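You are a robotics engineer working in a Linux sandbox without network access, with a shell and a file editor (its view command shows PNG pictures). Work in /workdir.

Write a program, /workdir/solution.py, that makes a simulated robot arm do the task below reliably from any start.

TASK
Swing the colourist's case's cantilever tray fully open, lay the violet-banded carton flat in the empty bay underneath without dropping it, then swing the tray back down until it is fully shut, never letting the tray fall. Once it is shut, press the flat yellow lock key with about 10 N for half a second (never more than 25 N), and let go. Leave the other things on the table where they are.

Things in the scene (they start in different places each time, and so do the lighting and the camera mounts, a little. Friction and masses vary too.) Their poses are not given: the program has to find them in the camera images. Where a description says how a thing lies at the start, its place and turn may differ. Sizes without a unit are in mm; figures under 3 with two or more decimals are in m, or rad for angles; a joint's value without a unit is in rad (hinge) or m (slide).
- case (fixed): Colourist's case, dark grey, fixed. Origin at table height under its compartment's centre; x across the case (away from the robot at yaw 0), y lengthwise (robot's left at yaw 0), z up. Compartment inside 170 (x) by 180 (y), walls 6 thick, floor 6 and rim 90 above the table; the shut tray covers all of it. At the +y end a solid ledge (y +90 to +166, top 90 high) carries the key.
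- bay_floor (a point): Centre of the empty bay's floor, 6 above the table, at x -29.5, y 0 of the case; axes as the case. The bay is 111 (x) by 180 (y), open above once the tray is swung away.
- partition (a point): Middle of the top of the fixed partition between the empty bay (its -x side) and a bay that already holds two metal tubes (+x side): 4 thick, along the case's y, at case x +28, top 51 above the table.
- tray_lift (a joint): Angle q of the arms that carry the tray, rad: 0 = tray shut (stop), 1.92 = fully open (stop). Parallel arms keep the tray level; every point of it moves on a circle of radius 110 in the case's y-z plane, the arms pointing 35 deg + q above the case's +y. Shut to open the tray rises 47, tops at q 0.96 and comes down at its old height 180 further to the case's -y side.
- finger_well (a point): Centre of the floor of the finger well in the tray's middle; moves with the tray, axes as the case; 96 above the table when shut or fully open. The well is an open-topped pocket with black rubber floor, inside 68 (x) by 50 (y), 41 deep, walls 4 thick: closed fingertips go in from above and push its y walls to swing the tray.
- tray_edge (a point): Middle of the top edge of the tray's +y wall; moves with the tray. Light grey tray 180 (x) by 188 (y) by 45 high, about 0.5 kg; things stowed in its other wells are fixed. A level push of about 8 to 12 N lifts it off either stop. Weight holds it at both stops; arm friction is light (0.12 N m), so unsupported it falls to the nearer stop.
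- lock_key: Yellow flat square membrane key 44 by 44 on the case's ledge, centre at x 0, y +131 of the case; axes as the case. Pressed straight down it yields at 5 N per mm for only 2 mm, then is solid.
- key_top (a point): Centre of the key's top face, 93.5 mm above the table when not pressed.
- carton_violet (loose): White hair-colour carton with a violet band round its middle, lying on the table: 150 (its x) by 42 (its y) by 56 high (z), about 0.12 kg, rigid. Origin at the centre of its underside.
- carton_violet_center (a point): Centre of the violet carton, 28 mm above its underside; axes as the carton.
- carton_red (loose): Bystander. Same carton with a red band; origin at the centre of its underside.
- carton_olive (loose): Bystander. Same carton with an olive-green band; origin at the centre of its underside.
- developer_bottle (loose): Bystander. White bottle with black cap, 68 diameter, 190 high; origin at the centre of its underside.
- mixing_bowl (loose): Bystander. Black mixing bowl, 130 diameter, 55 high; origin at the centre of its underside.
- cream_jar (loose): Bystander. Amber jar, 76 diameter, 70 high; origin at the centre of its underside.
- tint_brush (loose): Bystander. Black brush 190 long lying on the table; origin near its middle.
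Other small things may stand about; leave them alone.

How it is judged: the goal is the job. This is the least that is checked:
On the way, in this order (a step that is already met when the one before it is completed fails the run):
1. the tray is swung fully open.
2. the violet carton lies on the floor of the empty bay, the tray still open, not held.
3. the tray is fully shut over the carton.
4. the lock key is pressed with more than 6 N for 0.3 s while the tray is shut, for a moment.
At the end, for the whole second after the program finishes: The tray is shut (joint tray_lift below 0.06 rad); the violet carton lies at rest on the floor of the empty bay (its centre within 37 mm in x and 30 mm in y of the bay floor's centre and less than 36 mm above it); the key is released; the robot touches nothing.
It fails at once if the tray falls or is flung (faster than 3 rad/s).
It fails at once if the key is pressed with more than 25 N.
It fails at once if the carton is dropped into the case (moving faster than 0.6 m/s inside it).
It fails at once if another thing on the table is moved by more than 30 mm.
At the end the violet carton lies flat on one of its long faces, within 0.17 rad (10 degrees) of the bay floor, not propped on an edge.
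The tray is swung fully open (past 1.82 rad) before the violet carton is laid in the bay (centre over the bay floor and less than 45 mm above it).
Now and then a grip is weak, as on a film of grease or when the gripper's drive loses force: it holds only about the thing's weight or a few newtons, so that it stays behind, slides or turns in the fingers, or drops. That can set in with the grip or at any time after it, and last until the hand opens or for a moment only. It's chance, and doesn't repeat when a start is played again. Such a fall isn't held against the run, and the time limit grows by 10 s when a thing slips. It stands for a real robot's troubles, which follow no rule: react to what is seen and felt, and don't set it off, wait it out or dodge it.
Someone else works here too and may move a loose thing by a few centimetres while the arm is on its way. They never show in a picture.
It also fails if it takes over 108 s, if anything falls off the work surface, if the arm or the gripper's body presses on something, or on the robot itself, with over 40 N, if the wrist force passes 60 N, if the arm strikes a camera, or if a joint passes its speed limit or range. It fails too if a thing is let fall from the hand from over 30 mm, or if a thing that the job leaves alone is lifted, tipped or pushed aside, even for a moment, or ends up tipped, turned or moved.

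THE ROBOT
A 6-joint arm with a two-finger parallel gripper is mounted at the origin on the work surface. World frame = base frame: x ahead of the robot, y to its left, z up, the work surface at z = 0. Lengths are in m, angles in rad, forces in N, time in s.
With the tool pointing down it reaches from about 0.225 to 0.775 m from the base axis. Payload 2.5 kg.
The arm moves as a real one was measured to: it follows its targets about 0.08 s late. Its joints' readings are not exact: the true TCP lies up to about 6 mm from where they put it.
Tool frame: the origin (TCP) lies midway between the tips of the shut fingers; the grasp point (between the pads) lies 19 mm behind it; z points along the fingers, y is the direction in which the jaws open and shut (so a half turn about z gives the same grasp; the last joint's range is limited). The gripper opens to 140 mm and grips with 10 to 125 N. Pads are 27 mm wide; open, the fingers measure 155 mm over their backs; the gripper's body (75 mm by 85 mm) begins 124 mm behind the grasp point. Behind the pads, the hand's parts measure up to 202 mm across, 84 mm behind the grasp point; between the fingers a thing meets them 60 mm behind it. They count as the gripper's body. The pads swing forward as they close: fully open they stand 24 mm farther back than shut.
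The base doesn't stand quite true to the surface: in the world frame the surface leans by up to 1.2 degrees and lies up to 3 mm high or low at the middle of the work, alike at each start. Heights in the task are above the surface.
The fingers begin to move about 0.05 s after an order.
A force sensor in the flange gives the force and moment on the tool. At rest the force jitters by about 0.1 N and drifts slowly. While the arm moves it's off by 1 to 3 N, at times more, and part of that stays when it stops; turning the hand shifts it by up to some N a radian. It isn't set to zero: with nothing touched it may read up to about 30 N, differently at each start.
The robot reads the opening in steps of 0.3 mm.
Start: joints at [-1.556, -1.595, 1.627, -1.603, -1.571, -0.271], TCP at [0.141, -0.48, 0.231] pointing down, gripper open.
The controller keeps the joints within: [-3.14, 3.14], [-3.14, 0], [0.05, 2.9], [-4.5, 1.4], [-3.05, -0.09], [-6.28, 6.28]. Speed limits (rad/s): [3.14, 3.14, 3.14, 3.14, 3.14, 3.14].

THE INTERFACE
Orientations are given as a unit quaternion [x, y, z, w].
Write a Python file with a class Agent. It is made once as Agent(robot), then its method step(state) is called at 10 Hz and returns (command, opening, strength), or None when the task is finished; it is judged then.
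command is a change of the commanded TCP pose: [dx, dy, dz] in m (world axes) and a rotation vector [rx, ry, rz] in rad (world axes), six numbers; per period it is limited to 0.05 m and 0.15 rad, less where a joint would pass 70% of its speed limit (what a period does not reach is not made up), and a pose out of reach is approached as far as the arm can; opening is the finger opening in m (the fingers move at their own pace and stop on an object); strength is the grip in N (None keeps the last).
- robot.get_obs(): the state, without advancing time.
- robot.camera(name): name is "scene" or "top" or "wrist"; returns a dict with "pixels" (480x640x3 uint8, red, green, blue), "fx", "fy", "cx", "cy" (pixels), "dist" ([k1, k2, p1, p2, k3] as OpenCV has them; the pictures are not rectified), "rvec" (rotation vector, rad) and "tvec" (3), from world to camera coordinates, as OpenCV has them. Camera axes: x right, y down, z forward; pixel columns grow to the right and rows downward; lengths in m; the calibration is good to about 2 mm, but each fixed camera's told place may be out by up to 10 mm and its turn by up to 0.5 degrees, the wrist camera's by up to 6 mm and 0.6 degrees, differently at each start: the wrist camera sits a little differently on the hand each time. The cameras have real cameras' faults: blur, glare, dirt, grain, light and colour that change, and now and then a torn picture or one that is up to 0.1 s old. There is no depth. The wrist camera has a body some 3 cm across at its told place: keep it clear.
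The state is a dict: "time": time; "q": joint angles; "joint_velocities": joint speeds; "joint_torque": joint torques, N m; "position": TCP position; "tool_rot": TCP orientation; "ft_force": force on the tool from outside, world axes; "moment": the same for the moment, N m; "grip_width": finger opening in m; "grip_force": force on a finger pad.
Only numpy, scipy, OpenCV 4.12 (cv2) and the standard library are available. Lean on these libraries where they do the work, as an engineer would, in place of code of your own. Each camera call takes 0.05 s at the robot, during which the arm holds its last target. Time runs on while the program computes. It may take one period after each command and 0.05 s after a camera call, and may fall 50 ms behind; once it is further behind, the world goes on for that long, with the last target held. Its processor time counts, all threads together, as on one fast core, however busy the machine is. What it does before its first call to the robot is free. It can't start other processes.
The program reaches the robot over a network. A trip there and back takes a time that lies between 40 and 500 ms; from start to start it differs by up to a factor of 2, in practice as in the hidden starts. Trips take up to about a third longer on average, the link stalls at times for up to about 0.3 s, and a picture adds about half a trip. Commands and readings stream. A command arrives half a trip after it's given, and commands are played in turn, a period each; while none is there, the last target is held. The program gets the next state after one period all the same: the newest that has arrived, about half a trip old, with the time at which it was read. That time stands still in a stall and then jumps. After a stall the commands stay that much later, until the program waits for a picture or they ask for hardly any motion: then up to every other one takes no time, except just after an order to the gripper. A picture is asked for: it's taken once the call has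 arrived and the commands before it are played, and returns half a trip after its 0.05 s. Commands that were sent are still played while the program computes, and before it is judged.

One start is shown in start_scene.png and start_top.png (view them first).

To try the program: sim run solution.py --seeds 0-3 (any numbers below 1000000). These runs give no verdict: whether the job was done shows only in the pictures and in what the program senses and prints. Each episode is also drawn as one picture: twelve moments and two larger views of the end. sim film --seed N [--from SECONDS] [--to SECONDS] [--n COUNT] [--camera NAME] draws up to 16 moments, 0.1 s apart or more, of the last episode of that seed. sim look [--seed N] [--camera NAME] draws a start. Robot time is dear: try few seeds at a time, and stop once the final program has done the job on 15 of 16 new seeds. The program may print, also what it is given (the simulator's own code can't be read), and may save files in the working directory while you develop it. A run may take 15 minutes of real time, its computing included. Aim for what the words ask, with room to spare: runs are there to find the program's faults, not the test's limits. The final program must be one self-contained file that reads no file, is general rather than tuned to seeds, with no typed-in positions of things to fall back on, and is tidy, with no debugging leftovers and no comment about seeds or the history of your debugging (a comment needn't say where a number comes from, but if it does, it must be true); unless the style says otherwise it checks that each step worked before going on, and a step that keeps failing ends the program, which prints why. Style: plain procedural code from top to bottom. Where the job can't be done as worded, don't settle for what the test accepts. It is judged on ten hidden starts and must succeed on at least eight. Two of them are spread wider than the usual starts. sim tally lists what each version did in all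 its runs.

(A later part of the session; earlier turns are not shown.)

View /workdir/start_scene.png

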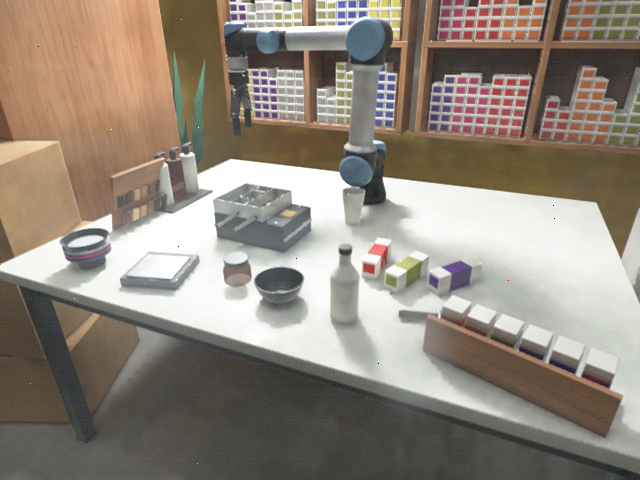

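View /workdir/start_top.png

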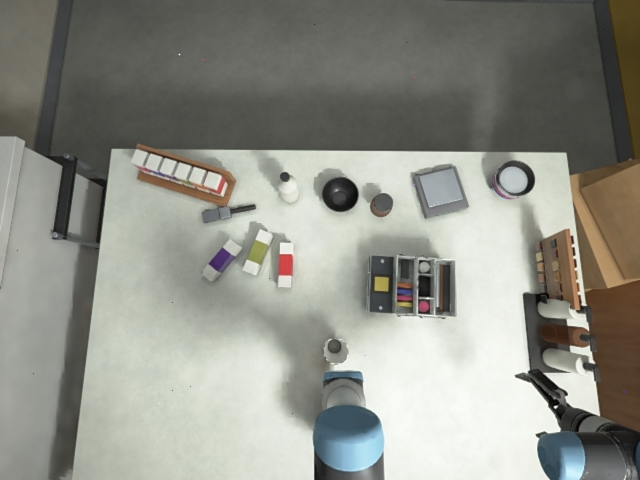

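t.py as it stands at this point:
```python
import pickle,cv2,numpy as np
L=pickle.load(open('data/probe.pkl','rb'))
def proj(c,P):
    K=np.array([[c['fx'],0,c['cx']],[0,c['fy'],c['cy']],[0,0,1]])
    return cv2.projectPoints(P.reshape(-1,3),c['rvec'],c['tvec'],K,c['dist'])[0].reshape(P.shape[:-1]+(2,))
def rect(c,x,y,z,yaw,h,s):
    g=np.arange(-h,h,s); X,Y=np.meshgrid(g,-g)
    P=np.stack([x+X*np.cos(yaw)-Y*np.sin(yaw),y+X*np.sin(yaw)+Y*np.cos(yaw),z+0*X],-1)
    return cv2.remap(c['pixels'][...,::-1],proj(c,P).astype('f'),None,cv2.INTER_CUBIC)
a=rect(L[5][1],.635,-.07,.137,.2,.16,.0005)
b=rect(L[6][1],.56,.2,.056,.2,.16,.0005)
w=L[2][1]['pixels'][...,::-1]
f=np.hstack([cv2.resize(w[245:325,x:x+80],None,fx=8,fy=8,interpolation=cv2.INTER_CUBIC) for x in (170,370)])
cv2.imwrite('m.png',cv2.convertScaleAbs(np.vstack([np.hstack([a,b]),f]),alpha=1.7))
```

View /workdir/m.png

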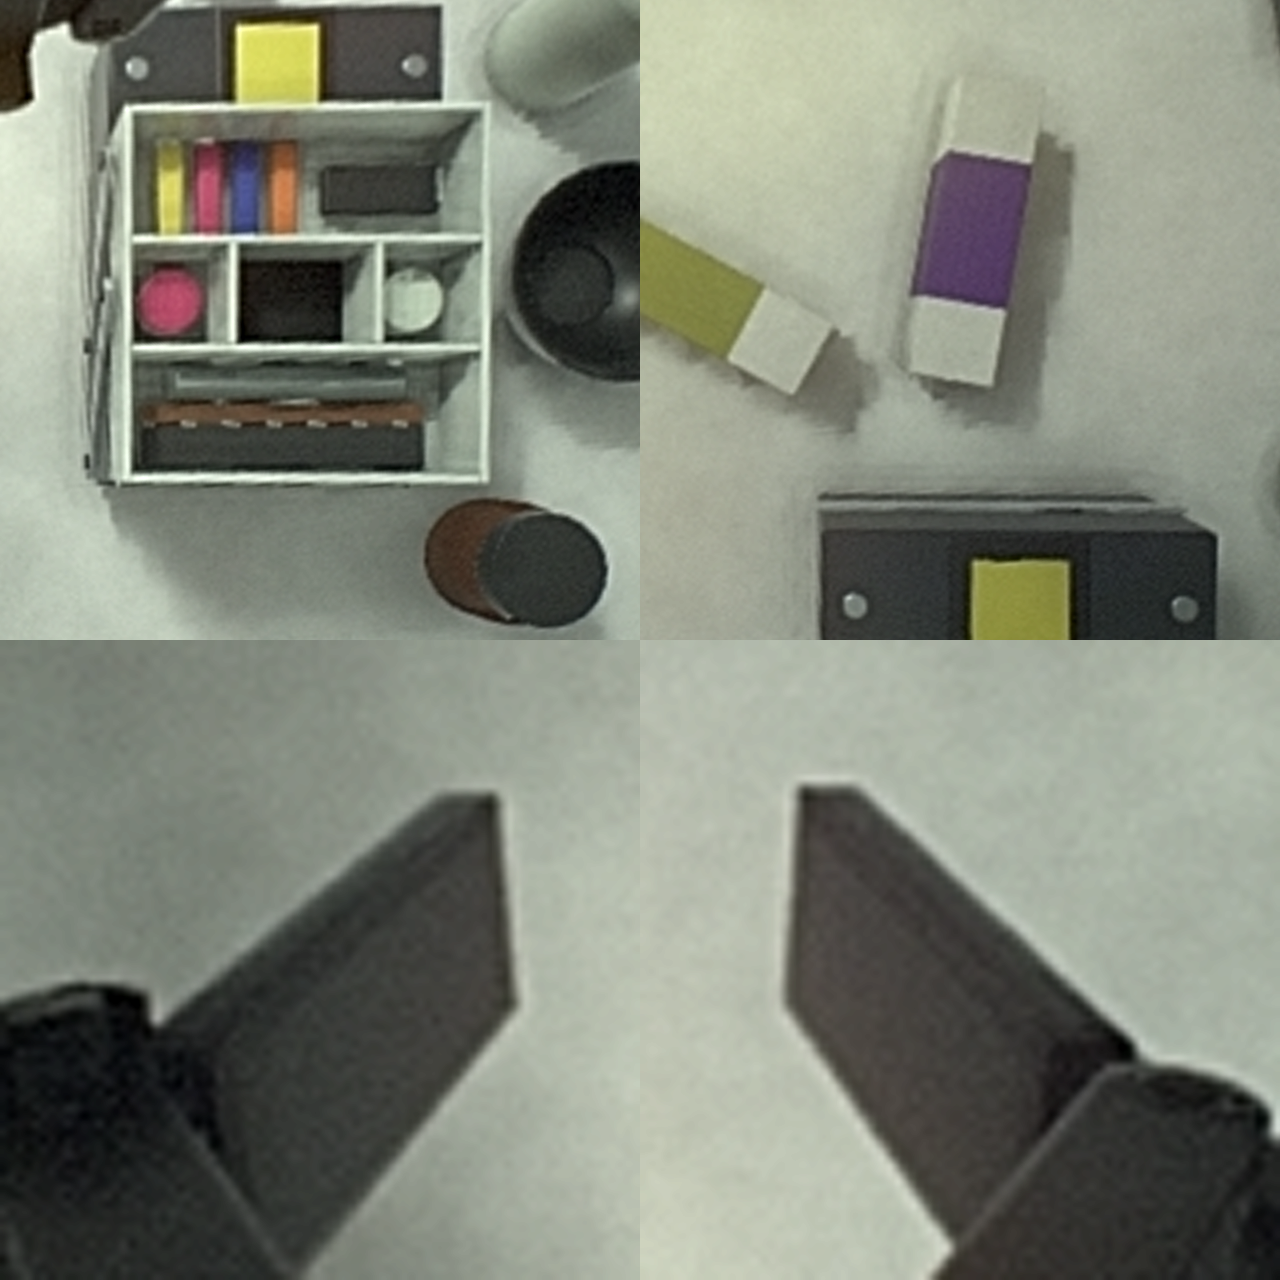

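```bash
cd /workdir; cat > solution.py <<'E'
"""Open the colourist's case, lay the violet carton in it, shut it and press the lock key.

The job is written as generators that yield one command a period; do_job at the end of the
file lists its steps. Poses are 4x4 matrices, lengths in m, angles in rad, forces in N.
"""
from itertools import product
from types import SimpleNamespace

import cv2
import numpy as np
from scipy.optimize import least_squares
from scipy.spatial.transform import Rotation

cv2.setNumThreads(1)
inv = np.linalg.inv
norm = np.linalg.norm

PERIOD = 0.1
TRAVEL_Z = 0.235            # fingertip height that clears everything on the table

# The case, in its own frame.
ARM_LENGTH = 0.110
ARM_ANGLE = np.radians(35)
TRAY_OPEN = 1.92
TRAY_TOP = 0.137
WELL_FLOOR = 0.096
RIM_TOP = 0.090
KEY_TOP = np.array([0.0, 0.131, 0.0935])
BAY_FLOOR = np.array([-0.0295, 0.0, 0.006])
BAY_SPOT = np.array([-0.025, 0.002, 0.006])     # clear of the near wall and the open tray

# The carton and its band: half sizes about the carton's centre.
CARTON = np.array([0.075, 0.021, 0.028])
BAND = np.array([0.036, 0.021, 0.028])
BOX_CORNERS = np.array(list(product((-1, 1), repeat=3)))

# The hand.
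WIDE_OPEN = 0.140
WELL_SPREAD = 0.026         # opening that leaves the fingers 9 mm of play in the well
GRIP = 40.0
TIP_BELOW_CENTRE = 0.007    # how far the fingertips reach past the carton's centre
KEY_FORCE = 10.0


class JobFailed(Exception):
    """A step did not work and cannot be put right."""


# ---------------------------------------------------------------- geometry

def pose(position=(0, 0, 0), rotvec=(0, 0, 0)):
    matrix = np.eye(4)
    matrix[:3, :3] = cv2.Rodrigues(np.array(rotvec, float))[0]
    matrix[:3, 3] = position
    return matrix


def transform(matrix, points):
    return np.asarray(points) @ matrix[:3, :3].T + matrix[:3, 3]


def turn_between(start, end):
    """Rotation vector, in world axes, that takes one pose's axes to the other's."""
    return Rotation.from_matrix(end[:3, :3] @ start[:3, :3].T).as_rotvec()


def yaw_of(matrix):
    return np.arctan2(matrix[1, 0], matrix[0, 0])


def pointing_down(position, yaw):
    return pose(position, (0, 0, yaw)) @ pose(rotvec=(np.pi, 0, 0))


def at_height(matrix, z):
    return pose((0, 0, z - matrix[2, 3])) @ matrix


def tray_shift(q):
    """Where the tray is at arm angle q, from its shut place, in the case's axes."""
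    angles = np.array([ARM_ANGLE, ARM_ANGLE + q])
    return ARM_LENGTH * np.r_[0.0, np.diff(np.cos(angles)), np.diff(np.sin(angles))]


def smooth_steps(count):
    """Shares of a move done after each period, with a soft start and end."""
    return (1 - np.cos(np.linspace(0, np.pi, count + 1)[1:])) / 2


# ---------------------------------------------------------------- pictures

def take_view(arm, name):
    """A rectified, white-balanced picture with its camera's pose (world to camera)."""
    shot = arm.robot.camera(name)
    matrix = np.array([[shot["fx"], 0, shot["cx"]], [0, shot["fy"], shot["cy"]], [0, 0, 1]])
    rgb = cv2.undistort(shot["pixels"], matrix, np.asarray(shot["dist"], float))
    sample = rgb[::6, ::6].reshape(-1, 3).astype(np.float32)
    brightness = sample.sum(axis=1)
    table = np.median(sample[brightness >= np.percentile(brightness, 65)], axis=0)
    rgb = cv2.GaussianBlur(rgb.astype(np.float32), (0, 0), 0.8) / np.maximum(table, 1)
    camera = pose(shot["tvec"], shot["rvec"])
    if name == "wrist":
        camera = arm.camera_fix @ camera
    return SimpleNamespace(rgb=rgb, grey=cv2.cvtColor(rgb, cv2.COLOR_RGB2GRAY),
                           matrix=matrix, camera=camera)


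def project(view, points):
    rays = transform(view.camera, points) @ view.matrix.T
    return rays[..., :2] / rays[..., 2:]


def back_project(view, pixel, z):
    """The point at height z that a pixel shows."""
    eye = inv(view.camera)
    ray = eye[:3, :3] @ inv(view.matrix) @ np.r_[pixel, 1.0]
    return eye[:3, 3] + ray * (z - eye[2, 3]) / ray[2]


def sample(image, pixels):
    """Image values at a two-dimensional array of pixel positions."""
    return cv2.remap(image, pixels.astype(np.float32), None, cv2.INTER_LINEAR,
                     borderMode=cv2.BORDER_REPLICATE)


def coloured_blobs(view, mask, z):
    """Blobs of a mask within the arm's reach, as (mask, point at height z, area in m^2)."""
    mask = cv2.morphologyEx(mask.astype(np.uint8), cv2.MORPH_OPEN, np.ones((3, 3), np.uint8))
    count, labels, stats, centres = cv2.connectedComponentsWithStats(mask)
    blobs = []
    for label in range(1, count):
        point = back_project(view, centres[label], z)
        depth = transform(view.camera, point)[2]
        area = stats[label, cv2.CC_STAT_AREA] * (depth / view.matrix[0, 0]) ** 2
        if depth > 0 and 0.2 < norm(point[:2]) < 0.85 and area > 4e-4:
            blobs.append((labels == label, point, area))
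    return blobs


# ---------------------------------------------------------------- edge models

def edge_model(segments, spacing):
    """Rows of (point, direction along the edge, direction to its brighter side)."""
    rows = []
    for start, end, bright in segments:
        start, end = np.array(start) / 1000, np.array(end) / 1000
        count = max(2, round(norm(end - start) / spacing))
        for share in (np.arange(count) + 0.5) / count:
            rows.append((start + share * (end - start), (end - start) / norm(end - start), bright))
    return np.array(rows, float)


def pad_segments():
    """Outline, in mm in the tool frame, of the wide open pads as the wrist camera sees them."""
    for s in (-1, 1):
        yield (13.5, s * 71, -24), (13.5, s * 76.5, -24), (1, 0, 0)
        yield (11, s * 70, -24), (-11, s * 70, -24), (0, -s, 0)
        yield (13.5, s * 77.5, -27), (13.5, s * 77.5, -60), (0, s, 0)
        yield (-13.5, s * 70, -27), (-13.5, s * 70, -55), (0, -s, 0)


def tray_segments():
    """Borders, in mm in the case's frame, of the shut tray's light wall tops."""
    for s in (-1, 1):
        yield (-82, s * 91, 137), (82, s * 91, 137), (0, s, 0)
        yield (s * 87, -87, 137), (s * 87, 87, 137), (s, 0, 0)
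        yield (-82, s * 25, 137), (82, s * 25, 137), (0, s, 0)
        yield (-82, s * 29, 137), (82, s * 29, 137), (0, -s, 0)
        yield (s * 38, -22, 137), (s * 38, 22, 137), (-s, 0, 0)


def key_segments():
    """Outline, in mm in the case's frame, of the key, but for the side the tray may hide."""
    yield (-19, 153, 93.5), (19, 153, 93.5), (0, -1, 0)
    for s in (-1, 1):
        yield (s * 22, 118, 93.5), (s * 22, 150, 93.5), (-s, 0, 0)


PAD_EDGES = edge_model(pad_segments(), 0.002)
TRAY_EDGES = edge_model(tray_segments(), 0.006)
CASE_EDGES = np.concatenate([TRAY_EDGES, edge_model(key_segments(), 0.003)])


def project_edges(view, placed, edges):
    """Pixels of a model's edge points, and their normals towards the brighter side."""
    points, along, bright = edges.transpose(1, 0, 2)
    pixels, ahead, beside = project(view, transform(
        placed, [points, points + 0.001 * along, points + 0.001 * bright]))
    normals = (ahead - pixels)[:, ::-1] * (1, -1)
    normals *= np.sign(np.sum(normals * (beside - pixels), axis=1))[:, None]
    return pixels, normals / norm(normals, axis=1, keepdims=True)


def contrast(view, pixels, normals):
    return sample(view.grey, pixels + normals) - sample(view.grey, pixels - normals)


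def fit_edges(view, guess, edges, spread, reach):
    """Fit a model's pose to the picture; also return the share of its edges that were found.

    spread: how well the guess is known (m, rad, in its own axes); reach: search range in pixels.
    """
    pixels, normals = project_edges(view, guess, edges)
    shifts = np.array(list(product(range(-reach, reach + 1), repeat=2)))
    scores = np.clip(contrast(view, pixels + shifts[:, None], normals), -0.15, 0.15).sum(axis=1)
    pixels = pixels + shifts[np.argmax(scores)]
    change = np.zeros(6)

    def misfit(x):
        seen = project(view, transform(guess @ pose(x[:3], x[3:]), edges[:, 0]))
        return np.r_[weights * np.sum((seen - found) * normals, axis=1), 0.7 * x / spread]

    for radius in (4.0, 2.5, 1.5, 1.5):
        offsets = np.linspace(-radius, radius, 33)
        line = pixels[:, None] + offsets[:, None] * normals[:, None]
        strength = contrast(view, line, normals[:, None])
        best = strength.argmax(axis=1)
        found = pixels + offsets[best, None] * normals
        weights = np.clip(strength.max(axis=1) / 0.15, 0, 1) * (np.abs(offsets[best]) < radius)
        change = least_squares(misfit, change, loss="cauchy", f_scale=0.7, x_scale=spread,
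                               max_nfev=12).x
        fitted = guess @ pose(change[:3], change[3:])
        pixels, normals = project_edges(view, fitted, edges)
    gaps = np.abs(np.sum((pixels - found) * normals, axis=1))
    return fitted, np.mean((gaps < 1.0) & (weights > 0.2))


# ---------------------------------------------------------------- seeing the case

def patch(xs, ys, z):
    return np.array([(x, y, z) for x in xs for y in ys]) / 1000


def spot_case(view):
    """Rough pose of the shut case: a yellow key on a dark ledge, beside a tray with a black well."""
    red, green, blue = cv2.split(view.rgb)
    yellow = np.minimum(red, green) - blue
    mask = (yellow > 0.22 * green) & (yellow > 0.08) & (red < 1.35 * green)
    ledge = patch((-80, -60, -40, 40, 60, 80), (118, 130, 142, 154), 90)
    well = patch((-14, 0, 14), (-10, 0, 10), 105)
    walls = np.concatenate([patch(range(-80, 81, 16), (-92, -27, 27, 92), 137),
                            patch((-88, 88), range(-80, 81, 16), 137)])
    parts = [(patch((-10, 0, 10), (121, 131, 141), 93.5), 1), (walls, 1), (ledge, -1), (well, -1)]
    best_score, best = 0.4, None
    for _, key, area in coloured_blobs(view, mask, KEY_TOP[2]):
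        if area > 0.004:
            continue
        cases = [pose(key, (0, 0, yaw)) @ pose(-KEY_TOP) for yaw in np.radians(range(-90, 91, 2))]
        scores = 0
        for points, sign in parts:
            pixels = project(view, np.array([transform(case, points) for case in cases]))
            scores += sign * np.log(sample(view.grey, pixels) + 0.1).mean(axis=1)
        if scores.max() > best_score:
            best_score, best = scores.max(), cases[scores.argmax()]
    return best


def tray_angle(view, case):
    """The arm angle at which the tray's walls match the picture best, or None if none does."""
    angles = np.linspace(-0.04, TRAY_OPEN + 0.04, 201)
    pixels, normals = np.array([project_edges(view, case @ pose(tray_shift(q)), TRAY_EDGES)
                                for q in angles]).transpose(1, 0, 2, 3)
    scores = np.clip(contrast(view, pixels, normals), -0.1, 0.1).mean(axis=1)
    return angles[scores.argmax()] if scores.max() > 0.025 else None


# ---------------------------------------------------------------- seeing the carton

def violet_band(view, z=0.04):
    """Outline pixels of the violet band and its rough place at height z, or None if unseen."""
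    hue, saturation, _ = cv2.split(cv2.cvtColor(view.rgb, cv2.COLOR_RGB2HSV))
    chroma = view.rgb[..., 2] - view.rgb[..., 1]
    mask = (hue > 250) & (hue < 305) & (saturation > 0.25) & (chroma > 0.04)
    blobs = coloured_blobs(view, mask, z)
    if not blobs:
        return None
    core, point, _ = max(blobs, key=lambda blob: blob[2])
    near = cv2.dilate(core.astype(np.uint8), np.ones((5, 5), np.uint8))
    fine = near * (chroma > 0.42 * np.median(chroma[core]))
    contour = max(cv2.findContours(fine, cv2.RETR_EXTERNAL, cv2.CHAIN_APPROX_NONE)[0], key=len)
    outline = contour[:: max(1, len(contour) // 70), 0].astype(float)
    return SimpleNamespace(view=view, outline=outline, point=point)


def outline_gaps(band, carton):
    """Pixels by which the seen outline lies outside (+) or inside (-) the band's silhouette."""
    corners = project(band.view, transform(carton, BOX_CORNERS * BAND))
    hull = corners[cv2.convexHull(corners.astype(np.float32), returnPoints=False)[:, 0]]
    sides = np.roll(hull, -1, axis=0) - hull
    normals = sides[:, ::-1] * (1, -1) / norm(sides, axis=1, keepdims=True)
    return np.max(band.outline @ normals.T - np.sum(hull * normals, axis=1), axis=1)


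def fit_carton(bands, guess, spread):
    """Fit the carton's pose to outlines of its band; also return the mean misfit in pixels."""
    def gaps(x):
        return np.concatenate([outline_gaps(band, guess @ pose(x[:3], x[3:])) for band in bands])

    def misfit(x):
        # Something in front can only take away from the outline, so far inside counts for less.
        g = gaps(x)
        return np.r_[np.where(g > 0, g, -np.sqrt(np.log1p((g / 1.5) ** 2)) * 1.5), x / spread]

    result = least_squares(misfit, np.zeros(6), x_scale=spread, method="lm", max_nfev=110,
                           ftol=1e-3)
    return guess @ pose(result.x[:3], result.x[3:]), np.sqrt(np.mean(result.fun ** 2))


def triangulate(bands):
    first, second = (band.view.matrix @ band.view.camera[:3] for band in bands)
    pixels = [project(band.view, band.point) for band in bands]
    point = cv2.triangulatePoints(first, second, *pixels)[:, 0]
    return point[:3] / point[3]


def long_axis_yaw(band):
    points = np.array([back_project(band.view, pixel, 0.04)[:2] for pixel in band.outline])
    axis = np.linalg.eigh(np.cov(points.T))[1][:, 1]
    return np.arctan2(axis[1], axis[0])


def solve_carton(bands):
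    """The carton's full pose from two views, however it lies, and the misfit."""
    centre, yaw = triangulate(bands), long_axis_yaw(bands[0])
    spread = np.array([0.03, 0.03, 0.03, 0.1, 0.15, 0.5])
    fits = []
    for pitch in (0, 0.6, -0.6, np.pi / 2):
        for turn, roll in product((0, np.pi / 2), repeat=2):
            guess = pose(centre, Rotation.from_euler("ZYX", (yaw + turn, pitch, roll)).as_rotvec())
            fits.append(fit_carton(bands, guess, spread if roll == 0 else spread[[0, 1, 2, 3, 5, 4]]))
        if min(misfit for _, misfit in fits) < 0.6:
            break
    return min(fits, key=lambda fit: fit[1])


def upright_frame(carton, heading):
    """The carton's pose with z on its upper long face and x towards heading, and its half sizes."""
    along = carton[:3, 0] * (1 if carton[:3, 0] @ heading >= 0 else -1)
    face = 1 + np.argmax(np.abs(carton[2, 1:3]))
    up = carton[:3, face] * (1 if carton[2, face] >= 0 else -1)
    frame = carton.copy()
    frame[:3, :3] = np.column_stack([along, np.cross(up, along), up])
    return frame, CARTON[[0, 3 - face, face]]


def lies_in_bay(case, carton):
    frame, half = upright_frame(inv(case) @ carton, np.array([0, 1, 0]))
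    x, y, z = frame[:3, 3] - BAY_FLOOR
    return abs(x) < 0.037 and abs(y) < 0.025 and z < half[2] + 0.008 and frame[2, 2] > np.cos(0.14)


# ---------------------------------------------------------------- moving

def measured_pose(arm):
    return pose(arm.state["position"], Rotation.from_quat(arm.state["tool_rot"]).as_rotvec())


def command(arm, target):
    """Send one period's command."""
    change = np.r_[target[:3, 3] - arm.target[:3, 3], turn_between(arm.target, target)]
    arm.target = target
    yield change, arm.opening, arm.strength


def hold(arm, periods):
    for _ in range(periods):
        yield from command(arm, arm.target)


def settle(arm):
    """Wait until the readings show the arm at rest on its target."""
    for _ in range(25):
        yield from hold(arm, 1)
        if (norm(arm.state["position"] - arm.target[:3, 3]) < 0.0007
                and np.abs(arm.state["joint_velocities"]).max() < 0.015):
            return
    raise JobFailed("the arm does not reach its target")


def path(start, end, speed):
    """Poses, one a period, along a straight line with the given top speed."""
    shift, turn = end[:3, 3] - start[:3, 3], turn_between(start, end)
    seconds = max(np.pi / 2 * norm(shift) / speed, np.pi / 2 * norm(turn) / 1.2,
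                  2.2 * np.sqrt(norm(shift)), 0.2)
    for share in smooth_steps(int(np.ceil(seconds / PERIOD))):
        step = pose(rotvec=share * turn) @ start
        step[:3, 3] = start[:3, 3] + share * shift
        yield step


def move(arm, end, speed=0.32):
    for step in path(arm.target, end, speed):
        yield from command(arm, step)


def rise(arm):
    if arm.target[2, 3] < TRAVEL_Z - 0.01:
        yield from move(arm, at_height(arm.target, TRAVEL_Z))


def resting_force(arm):
    """The force reading with the arm at rest, to be taken as zero."""
    yield from settle(arm)
    readings = []
    for _ in range(2):
        yield from hold(arm, 1)
        readings.append(arm.state["ft_force"])
    return np.mean(readings, axis=0)


def feel_forward(arm, end, zero, limit, lead):
    """Move towards end until something pushes back with limit; True if something did.

    The target stays within lead of the last position read, so however late the readings
    come, the arm cannot run further than that into what it meets.
    """
    start = arm.target
    length = norm(end[:3, 3] - start[:3, 3])
    direction = (end[:3, 3] - start[:3, 3]) / length
    sent, deadline = 0.0, arm.state["time"] + 3 + 1.5 * length / lead
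    while arm.state["time"] < deadline:
        if (zero - arm.state["ft_force"]) @ direction > limit:
            return True
        reached = (arm.state["position"] - start[:3, 3]) @ direction
        if reached > length - 0.0005:
            return False
        sent = max(sent, min(length, reached + lead, sent + lead / 3))
        yield from command(arm, pose(sent * direction) @ start)
    return True


def set_fingers(arm, opening):
    """Order an opening and wait until the fingers have it, or have stopped on something."""
    arm.opening = opening
    for _ in range(20):
        before = arm.state
        yield from hold(arm, 1)
        now = arm.state
        stopped = now["time"] > before["time"] and abs(now["grip_width"] - before["grip_width"]) < 0.0005
        if abs(now["grip_width"] - opening) < 0.002 or (opening == 0 and stopped and now["grip_force"] > 3):
            return


def look(arm):
    """A wrist picture taken once the arm has come to rest."""
    yield from hold(arm, 3)
    return take_view(arm, "wrist")


def viewpoint(arm, point, yaw, z=TRAVEL_Z):
    """The tool pose at height z that has the wrist camera straight above a point."""
    tool = pointing_down((point[0], point[1], z), yaw)
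    tool[:2, 3] -= (tool[:3, :3] @ arm.camera_offset)[:2]
    radius = norm(tool[:2, 3])
    tool[:2, 3] *= np.clip(radius, 0.28, 0.74) / radius
    return tool


# ---------------------------------------------------------------- the steps

def calibrate_wrist_camera(arm):
    """Correct the wrist camera's told pose, so that it sees the open pads where they are."""
    spread = np.array([0.004, 0.004, 0.004, 0.006, 0.006, 0.006])
    for _ in range(4):
        view = take_view(arm, "wrist")
        tool, eye = measured_pose(arm), inv(view.camera)
        to_eye = view.camera @ tool
        edges = np.stack([transform(to_eye, PAD_EDGES[:, 0]), PAD_EDGES[:, 1] @ to_eye[:3, :3].T,
                          PAD_EDGES[:, 2] @ to_eye[:3, :3].T], axis=1)
        fitted, share = fit_edges(view, eye, edges, spread, 12)
        if share > 0.7:
            arm.camera_fix = view.camera @ fitted
            arm.camera_offset = inv(to_eye)[:3, 3]
            return
        yield from move(arm, pose((0.02, 0.03, 0.02)) @ arm.target)
        yield from settle(arm)
    raise JobFailed("the wrist camera does not show the fingers")


def find_in_fixed_cameras(arm, spot, what):
    for name in ("top", "top", "scene", "top"):
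        found = spot(take_view(arm, name))
        if found is not None:
            return found
    raise JobFailed(f"the {what} is not to be seen")


def tray_viewpoint(arm, case, q):
    return viewpoint(arm, transform(case, tray_shift(q) + (-0.015, 0.015, 0)), yaw_of(case))


def measure_case(arm, rough):
    """The case's pose from two wrist pictures that agree."""
    spread = np.array([0.01, 0.01, 0.01, 0.01, 0.01, 0.06])
    yield from move(arm, tray_viewpoint(arm, rough, 0))
    last = None
    for _ in range(6):
        view = yield from look(arm)
        guess = spot_case(view)
        if guess is None:
            continue
        case, share = fit_edges(view, guess, CASE_EDGES, spread, 6)
        if share < 0.5:
            continue
        if last is not None and np.abs(transform(case, CASE_EDGES[:, 0])
                                       - transform(last, CASE_EDGES[:, 0])).max() < 0.002:
            return case
        last = case
    raise JobFailed("the case cannot be measured")


def read_tray(arm, case, expected):
    """The tray's angle, seen from above the place where it is expected."""
    arm.opening = WIDE_OPEN
    yield from move(arm, tray_viewpoint(arm, case, expected))
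    for _ in range(3):
        q = tray_angle((yield from look(arm)), case)
        if q is not None and abs(q - expected) < 0.05:
            break
    if q is None:
        raise JobFailed("the tray is not to be seen")
    return q


def in_well(case, q, depth):
    """The tool pose with the fingertips so deep in the well, the jaws along the swing."""
    return case @ pointing_down(tray_shift(q) + (0, 0, TRAY_TOP - depth), 0)


def swing(arm, case, start, end):
    """Carry the tray from one angle to another with the fingers in its well.

    The fingers go in shut and then spread, so that the tray has next to no play to fall
    through as it goes over the top. They stop just short of the end and let it down by shutting.
    """
    short = 0.03 * np.sign(end - start)
    arm.opening, arm.strength = 0.0, 20.0
    yield from move(arm, in_well(case, start, -0.05))
    yield from set_fingers(arm, 0.0)
    yield from move(arm, in_well(case, start, -0.006))
    zero = yield from resting_force(arm)
    if (yield from feel_forward(arm, in_well(case, start, 0.005), zero, 6.0, 0.004)):
        yield from rise(arm)
        return
    yield from move(arm, in_well(case, start + short, 0.033), 0.08)
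    for arm.opening in np.linspace(0, WELL_SPREAD, 5)[1:]:
        yield from hold(arm, 1)
    for share in smooth_steps(45):
        q = start + short + share * (end - start - 2 * short)
        # Rising a little faster than the tray, the fingers help it by friction and cannot jam it.
        yield from command(arm, in_well(case, q, 0.033 - 0.2 * tray_shift(q)[2]))
        if norm(arm.state["ft_force"] - zero) > 32:
            raise JobFailed("the tray is stuck; the fingers stay in the well to hold it")
    for arm.opening in np.linspace(WELL_SPREAD, 0, 9)[1:]:
        yield from hold(arm, 1)
    yield from move(arm, in_well(case, end, -0.05))


def set_tray(arm, case, q, goal):
    for _ in range(3):
        yield from swing(arm, case, np.clip(q, 0, TRAY_OPEN), goal)
        q = yield from read_tray(arm, case, goal)
        if abs(q - goal) < 0.05:
            return
    raise JobFailed(f"the tray stays at {q:.2f} rad instead of {goal:.2f}")


def survey_carton(arm, case, point):
    """The carton's pose from two wrist pictures taken on either side of where it should be."""
    arm.opening = WIDE_OPEN
    yield from rise(arm)
    for _ in range(4):
        yaw, bands = yaw_of(arm.target), []
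        stops = [viewpoint(arm, point + case[:3, :3] @ (s * 0.045, s * 0.055, 0), yaw) for s in (-1, 1)]
        for stop in sorted(stops, key=lambda stop: norm(stop[:3, 3] - arm.target[:3, 3])):
            yield from move(arm, stop)
            band = violet_band((yield from look(arm)))
            if band is None:
                break
            bands.append(band)
        if len(bands) == 2:
            carton, misfit = solve_carton(bands)
            if misfit < 1.0 and norm(carton[:2, 3] - point[:2]) < 0.12:
                return carton
        point = (bands[-1] if bands else find_in_fixed_cameras(arm, violet_band, "violet carton")).point
    raise JobFailed("the violet carton cannot be measured")


def grasp_pose(case, carton):
    """The tool pose that grips the carton across its middle, and the carton's half sizes."""
    frame, half = upright_frame(carton, case[:3, 0])
    return frame @ pointing_down((0, 0, -TIP_BELOW_CENTRE), 0), half


def resting_level(case, carton):
    """A carton that is seen to lie about flat on the table, put exactly so."""
    local = inv(case) @ carton
    frame, half = upright_frame(local, local[:3, 0])
    if frame[2, 2] < np.cos(0.14) or abs(frame[2, 3] - half[2]) > 0.012:
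        return carton
    level = pose((*frame[:2, 3], (half[2] + frame[2, 3]) / 2), (0, 0, yaw_of(frame)))
    return case @ level @ inv(frame) @ local


def close_in(arm, case, carton):
    """Bring the open fingers just above the carton, following it if it has been moved.

    Returns its pose as seen from there, or None if it no longer looks as it did.
    """
    for attempt in range(4):
        grasp, half = grasp_pose(case, carton)
        above = grasp @ pose((0, 0, -TIP_BELOW_CENTRE - half[2] - 0.015))
        arm.opening = 2 * half[1] + 0.02
        if attempt == 0:
            yield from move(arm, at_height(above, max(TRAVEL_Z - 0.02, above[2, 3])))
        yield from move(arm, above)
        band = violet_band((yield from look(arm)), carton[2, 3] + half[2])
        if band is None:
            return None
        spread = np.where(half[2] > half[1], [0.05, 0.05, 0.003, 0.01, 0.01, 0.5],
                          [0.05, 0.003, 0.05, 0.01, 0.5, 0.01])
        shifted = pose((*(band.point - carton[:3, 3])[:2], 0)) @ carton
        seen, misfit = min((fit_carton([band], guess, spread) for guess in (carton, shifted)),
                           key=lambda fit: fit[1])
        if misfit > 1.5:
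            continue
        moved = norm(seen[:2, 3] - carton[:2, 3]) > 0.006 or norm(turn_between(carton, seen)) > 0.08
        carton = seen
        if not moved:
            return carton
    return None


def carton_in_hand(arm, expected):
    """The held carton's pose in the tool frame, or None if it is no longer between the pads."""
    for _ in range(2):
        view = yield from look(arm)
        carton = arm.target @ expected
        band = violet_band(view, carton[2, 3] + 0.025)
        if band is None or arm.state["grip_width"] < 0.03:
            continue
        jaw = np.abs(expected[1, :3])
        seen, misfit = fit_carton([band], carton, np.r_[0.03 - 0.028 * jaw, 0.01 + 0.15 * jaw])
        if misfit < 2.0:
            return inv(arm.target) @ seen
    return None


def pick_carton(arm, case, carton):
    """Grip and lift the carton. Returns its pose in the tool frame, or None if that failed."""
    carton = yield from close_in(arm, case, resting_level(case, carton))
    if carton is None:
        return None
    grasp, half = grasp_pose(case, carton)
    yield from move(arm, grasp @ pose((0, 0, -TIP_BELOW_CENTRE - half[2] - 0.01)))
    yield from move(arm, grasp, 0.08)
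    arm.strength = GRIP
    yield from set_fingers(arm, 0.0)
    held = None
    if abs(arm.state["grip_width"] - 2 * half[1]) < 0.005:
        yield from move(arm, pose((0, 0, 0.02)) @ grasp)
        held = yield from carton_in_hand(arm, inv(grasp) @ carton)
    if held is None or norm((grasp @ held)[:3, 3] - carton[:3, 3]) > 0.01:
        yield from set_fingers(arm, 2 * half[1] + 0.02)
        yield from rise(arm)
        return None
    return held


def carry(arm, end, speed=0.28):
    """Move with the carton; stop and return False as soon as the fingers have lost it."""
    for step in path(arm.target, end, speed):
        if arm.state["grip_width"] < 0.03:
            return False
        yield from command(arm, step)
    return True


def laying_pose(arm, case, held):
    """The tool pose at which the held carton lies flat on its spot in the bay."""
    carton = arm.target @ held
    frame, half = upright_frame(carton, arm.target[:3, 0])
    yaw = np.pi / 2 if frame[:3, 0] @ case[:3, 1] > 0 else -np.pi / 2
    return case @ pose(BAY_SPOT + (0, 0, half[2]), (0, 0, yaw)) @ inv(frame) @ arm.target


def lay_carton(arm, case, held):
    """Carry the carton to the bay, lower it until it touches the floor, and let go."""
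    width = arm.state["grip_width"]
    down = laying_pose(arm, case, held)
    for waypoint in (at_height(arm.target, TRAVEL_Z), at_height(down, TRAVEL_Z),
                     pose((0, 0, RIM_TOP + 0.015)) @ down):
        if not (yield from carry(arm, waypoint)):
            return
    held = yield from carton_in_hand(arm, held)
    if held is None:
        return
    down = laying_pose(arm, case, held)
    for height in (RIM_TOP + 0.01, 0.01):
        if not (yield from carry(arm, pose((0, 0, height)) @ down, 0.1)):
            return
    zero = yield from resting_force(arm)
    yield from feel_forward(arm, pose((0, 0, -0.01)) @ down, zero, 4.0, 0.002)
    yield from set_fingers(arm, width + 0.018)
    yield from rise(arm)


def stow_carton(arm, case, point):
    """Pick and lay the carton until it is seen to lie flat in the bay."""
    carton = yield from survey_carton(arm, case, point)
    for _ in range(5):
        held = yield from pick_carton(arm, case, carton)
        if held is not None:
            yield from lay_carton(arm, case, held)
        carton = yield from survey_carton(arm, case, arm.target[:3, 3])
        if lies_in_bay(case, carton):
            return
        print("The carton is not in the bay yet: trying again.")
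    raise JobFailed("the carton cannot be laid in the bay")


def press_key(arm, case):
    """Feel for the key, press it with KEY_FORCE for half a second, and let go."""
    key = case @ pointing_down(KEY_TOP, 0)
    arm.opening = 0.0
    yield from move(arm, pose((0, 0, 0.09)) @ key)
    yield from set_fingers(arm, 0.0)
    yield from move(arm, pose((0, 0, 0.006)) @ key)
    zero = yield from resting_force(arm)
    if not (yield from feel_forward(arm, pose((0, 0, -0.012)) @ key, zero, 2.5, 0.0012)):
        raise JobFailed("the key is not where it was seen")
    for _ in range(8):
        force = ((yield from resting_force(arm)) - zero)[2]
        if abs(force - KEY_FORCE) < 1.5:
            yield from hold(arm, 2)
            yield from move(arm, pose((0, 0, 0.09)) @ key)
            return
        yield from command(arm, pose((0, 0, np.clip((force - KEY_FORCE) / 5000, -0.0015, 0.0015))) @ arm.target)
        yield from hold(arm, 4)
    yield from rise(arm)
    raise JobFailed("the force on the key does not settle")


def do_job(arm):
    arm.target = measured_pose(arm)
    try:
        yield from calibrate_wrist_camera(arm)
        rough_case = find_in_fixed_cameras(arm, spot_case, "case")
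        rough_carton = find_in_fixed_cameras(arm, violet_band, "violet carton").point
        case = yield from measure_case(arm, rough_case)
        yield from set_tray(arm, case, 0.0, TRAY_OPEN)
        yield from stow_carton(arm, case, rough_carton)
        yield from set_tray(arm, case, TRAY_OPEN, 0.0)
        yield from press_key(arm, case)
        yield from settle(arm)
        print("Done: the carton is in the bay, the tray is shut and the key has been pressed.")
    except JobFailed as reason:
        print(f"Stopped: {reason}.")


class Agent:
    def __init__(self, robot):
        self.arm = SimpleNamespace(robot=robot, state=None, target=None, opening=WIDE_OPEN,
                                   strength=GRIP, camera_fix=np.eye(4), camera_offset=None)
        self.job = do_job(self.arm)

    def step(self, state):
        self.arm.state = state
        return next(self.job, None)
E
cat > off.py <<'E'
import pickle,cv2,numpy as np,time
from types import SimpleNamespace as NS
import solution as S
from scipy.spatial.transform import Rotation as R
np.set_printoptions(precision=4,suppress=True,linewidth=160)
def mk(c,name,fix=np.eye(4)):
    return S.take_view(NS(robot=NS(camera=lambda n:c),camera_fix=fix),name)
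def show(T): return np.r_[T[:3,3]*1000,np.degrees(R.from_matrix(T[:3,:3]).as_euler('ZYX'))].round(1)
def img(v): return np.ascontiguousarray(np.clip(v.rgb[...,::-1]*190,0,255).astype('u1'))
def crop(v,pts,size=600,pad=15,lines=(),dots2=None):
    lo=pts.min(0)-pad; s=size/((pts.max(0)+pad-lo).max())
    im=cv2.warpAffine(img(v),np.array([[s,0,-lo[0]*s],[0,s,-lo[1]*s]]),(size,size),flags=cv2.INTER_CUBIC)
    for p in (pts-lo)*s: cv2.circle(im,tuple(np.round(p).astype(int)),1,(0,0,255),-1)
    if dots2 is not None:
      for p in (dots2-lo)*s: cv2.circle(im,tuple(np.round(p).astype(int)),1,(0,255,255),-1)
    for a,b in lines: cv2.line(im,tuple(np.round((pts[a]-lo)*s).astype(int)),tuple(np.round((pts[b]-lo)*s).astype(int)),(0,255,0),1)
    return im
BL=[(a,b) for a in range(8) for b in range(a) if bin(a^b).count('1')==1]
def cropc(band,T,size=400):
    pts=S.project(band.view,S.transform(T,np.r_[S.BOX_CORNERS*S.BAND,S.BOX_CORNERS*S.CARTON]))
    return crop(band.view,pts,size,lines=BL+[(a+8,b+8) for a,b in BL],dots2=band.outline)
def tile(ims,n):
    ims=list(ims)
    while len(ims)%n: ims.append(ims[0]*0)
    cv2.imwrite('m.png',np.vstack([np.hstack(ims[i:i+n]) for i in range(0,len(ims),n)]))
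E
cat > t.py <<'E'
from off import *
L=pickle.load(open('data/probe.pkl','rb'))
arm=NS(robot=NS(camera=lambda n:L[2][1]),camera_fix=np.eye(4),state=L[2][2])
t=time.time();list(S.calibrate_wrist_camera(arm));print(show(arm.camera_fix),time.time()-t)
v=mk(L[2][1],'wrist',arm.camera_fix)
ims=[crop(v,S.project(v,S.transform(S.measured_pose(arm),S.PAD_EDGES[:,0])))]
v=mk(L[0][1],'top');t=time.time(); c=S.spot_case(v);print(show(c),time.time()-t, S.violet_band(v).point)
v=mk(L[5][1],'wrist',arm.camera_fix); c=S.spot_case(v);print(show(c))
t=time.time();c,sh=S.fit_edges(v,c,S.CASE_EDGES,np.array([0.01, 0.01, 0.01, 0.01, 0.01, 0.06]),6);print(show(c),sh,time.time()-t)
t=time.time();print(S.tray_angle(v,c),time.time()-t)
ims.append(crop(v,S.project(v,S.transform(c,S.CASE_EDGES[:,0]))))
v=mk(L[6][1],'wrist',arm.camera_fix);b=S.violet_band(v)
t=time.time();T,m=S.fit_carton([b],S.pose([*b.point[:2],.028],(0,0,S.long_axis_yaw(b))),np.array([.05,.05,.003,.01,.01,.5]));print(show(T),m,time.time()-t)
ims.append(cropc(b,T,600)); tile(ims,3)
ims=[]
for i in range(1,13):
    c=dict(L[0][1]);c['pixels']=cv2.imread(f'pics/look_{i}.png')[...,::-1].copy();v=mk(c,'top')
    T=S.spot_case(v);b=S.violet_band(v);im=img(v)
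    for p in np.r_[S.project(v,S.transform(T,S.CASE_EDGES[:,0])),b.outline]: im[int(p[1]+.5),int(p[0]+.5)]=(0,255,0)
    ims.append(im[150:350,150:500])
cv2.imwrite('m2.png',np.vstack([np.hstack(ims[i:i+4]) for i in (0,4,8)]))
E
python3 t.py
```

View /workdir/m.png

View /workdir/m2.png

```text
[-2.7  4.6 -1.7 -0.3 -0.2  0.1] 0.07313871383666992
[608.1 -50.5  -0.   10.    0.    0. ] 0.02717280387878418 [0.5434 0.2516 0.04  ]
[614.6 -60.5   0.    8.    0.    0. ]
[624.5 -57.9  -6.4  11.3  -0.9   1.6] 0.9628252788104089 0.01993107795715332
0.0 0.02373814582824707
[559.5 243.   17.2  91.5  -0.7  -1.7] 0.71807178947456 0.006993770599365234
```

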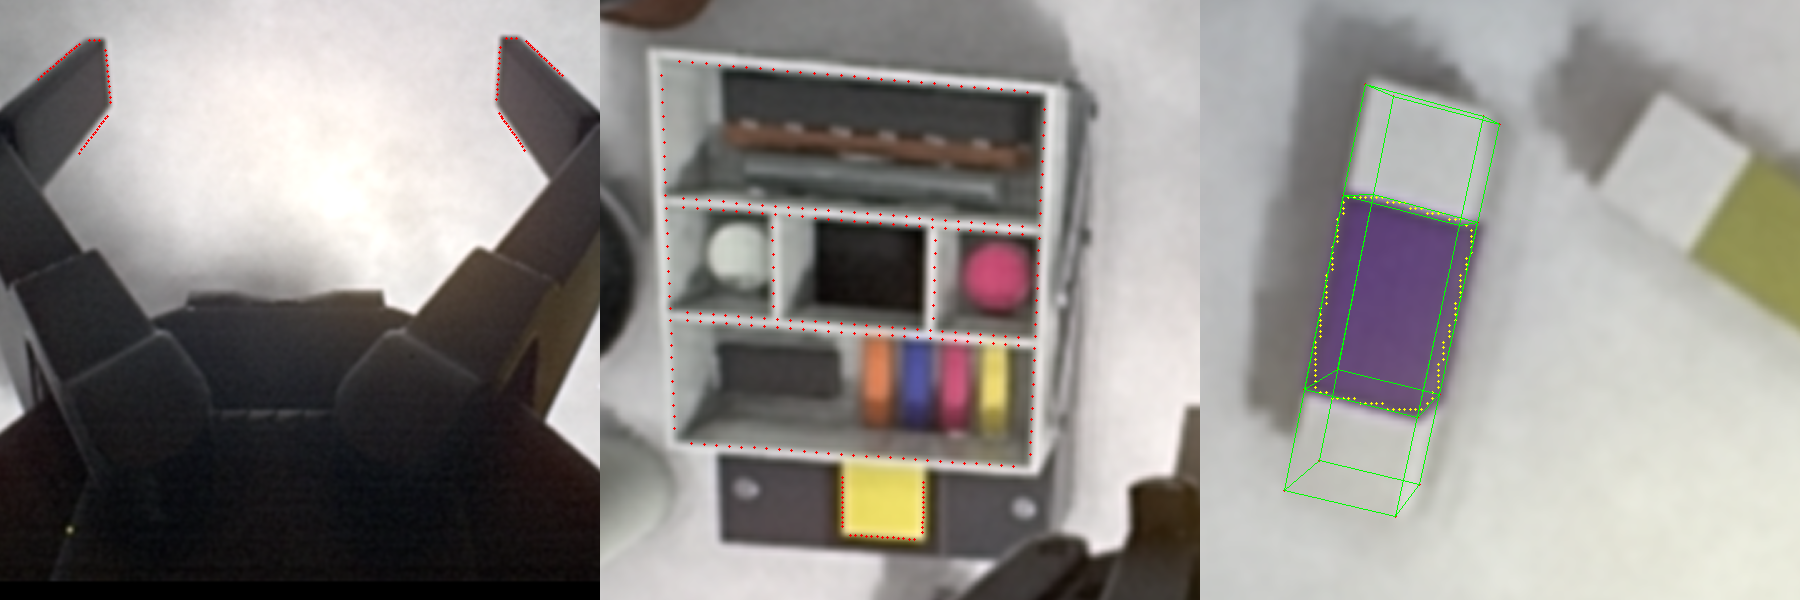

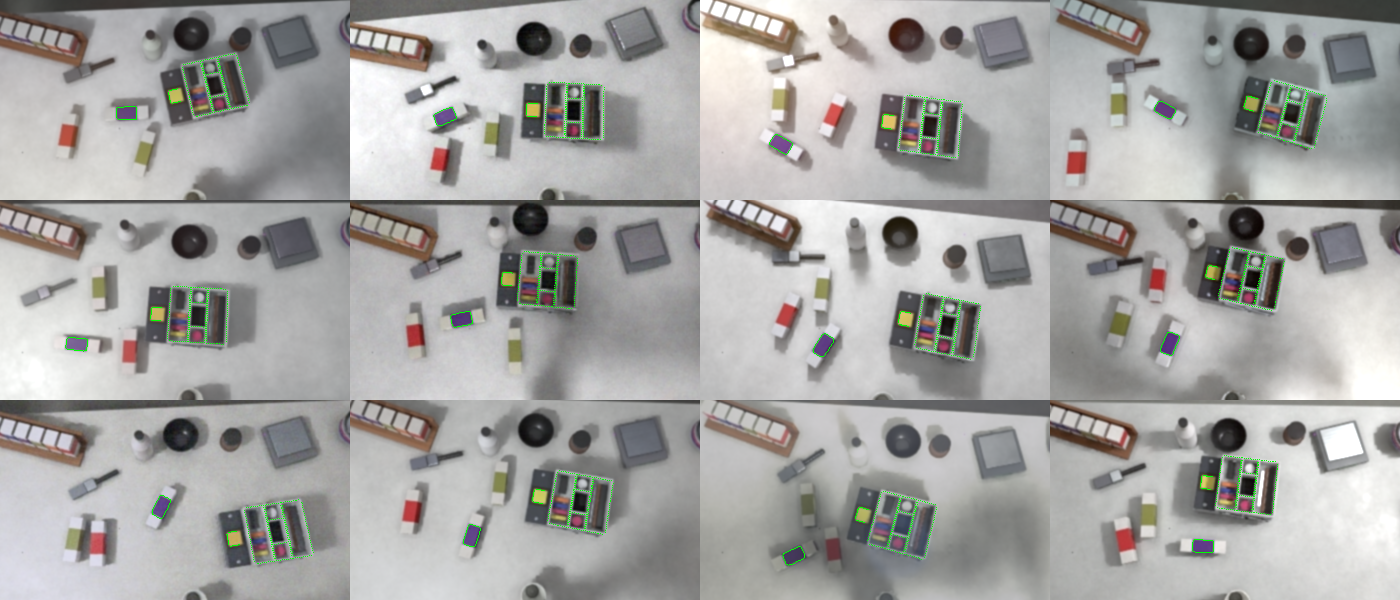

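```bash
cd /workdir; python3 - <<'E'
s=open('solution.py').read()
s=s.replace("""    return np.max(band.outline @ normals.T - np.sum(hull * normals, axis=1), axis=1)
""","""    gaps = np.max(band.outline @ normals.T - np.sum(hull * normals, axis=1), axis=1)
    return gaps + 0.45      # the outline runs through the centres of the band's outermost pixels
""")
open('solution.py','w').write(s)
E
cat > hooks.py <<'E'

# ======== development hooks
import pickle, time as _t, inspect, os
LOG=dict(shots=[],steps=[],calls=[]); CUR=[None]
def _f(x):
    if isinstance(x,np.ndarray) and x.shape==(4,4):
        return str(np.r_[x[:3,3]*1000,np.degrees(Rotation.from_matrix(x[:3,:3]).as_euler('ZYX'))].round(1).tolist())
    if isinstance(x,tuple): return ' '.join(_f(i) for i in x)
    if isinstance(x,(float,np.floating)): return '%.3f'%x
    if isinstance(x,np.ndarray): return str(x.round(3).tolist())
    return str(x)[:20]
def _wrap(name):
    f=globals()[name]
    def done(a,r):
        st=CUR[0].state
        print('%5.1f #%d %s -> %s | w %.1f gf %.0f'%(st['time'],len(LOG['shots'])-1,name,_f(r),st['grip_width']*1000,st['grip_force']))
        LOG['calls'].append((st['time'],len(LOG['shots'])-1,name,r)); return r
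    if inspect.isgeneratorfunction(f):
        def g(*a,**k): return done(a,(yield from f(*a,**k)))
    else:
        def g(*a,**k): return done(a,f(*a,**k))
    globals()[name]=g
for _n in 'fit_edges tray_angle swing solve_carton close_in carton_in_hand pick_carton feel_forward lay_carton press_key lies_in_bay'.split():
    if _n in globals(): _wrap(_n)
_A=Agent
class Agent(_A):
    def __init__(s,robot):
        def cam(n):
            c=robot.camera(n); LOG['shots'].append((n,c,s.arm.state['time'],s.arm.target)); return c
        super().__init__(SimpleNamespace(camera=cam,get_obs=robot.get_obs)); CUR[0]=s.arm; s.n=0
    def save(s):
        LOG['fix']=s.arm.camera_fix; pickle.dump(LOG,open(s.fn,'wb'))
    def step(s,st):
        if s.n==0: s.fn='data/r%d.pkl'%(int(abs(st['ft_force'][0])*1e5)%100000); print(s.fn)
        s.n+=1
        r=super().step(st)
        LOG['steps'].append((st,s.arm.target,s.arm.opening))
        if r is None or (st['time']>104 and s.n%30==0): s.save()
        return r
E
cat > go.sh <<'E'
cat solution.py hooks.py $2 > dev.py; sim run dev.py --seeds $1
E
bash go.sh 1
```

```text
seed 1: ran (35.43 s, 0.17 s of it while the program computed)
  peaks (forces smoothed over 0.04 s; joint_speed as a share of its limit): {'wrist_N': 13.6, 'joint_speed': 0.4}
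  printed:
    data/r41635.pkl
      0.0 #0 fit_edges -> [162.1, -548.4, 458.0, -163.4, 0.2, 167.0] 0.750 | w 140.1 gf 0
      3.7 #3 fit_edges -> [623.7, -61.7, -2.0, 11.2, -1.0, 1.0] 0.996 | w 140.1 gf 0
      4.2 #4 fit_edges -> [623.8, -61.6, -2.0, 11.2, -1.1, 1.0] 0.993 | w 140.1 gf 0
      7.3 #4 feel_forward -> False | w 0.0 gf 0
     14.2 #4 swing -> None | w 0.0 gf 0
     15.3 #5 tray_angle -> 1.960 | w 140.1 gf 0
     19.5 #7 solve_carton -> [555.3, 238.3, 33.9, 91.8, 0.1, -0.8] 0.710 | w 140.1 gf 0
     23.0 #8 close_in -> [554.2, 236.0, 30.7, 91.4, -0.7, -0.8] | w 62.0 gf 0
     25.4 #9 carton_in_hand -> [1.9, -0.4, -13.4, 0.3, -11.3, -179.9] | w 40.9 gf 40
     25.4 #9 pick_carton -> [1.9, -0.4, -13.4, 0.3, -11.3, -179.9] | w 40.9 gf 40
     29.6 #10 carton_in_hand -> [0.3, -0.3, -9.7, 0.3, -11.5, -179.9] | w 40.9 gf 40
    Stopped: the arm does not reach its target.
seed 1 drawn, picture: /workdir/pics/film_2_1.png
1 run
```

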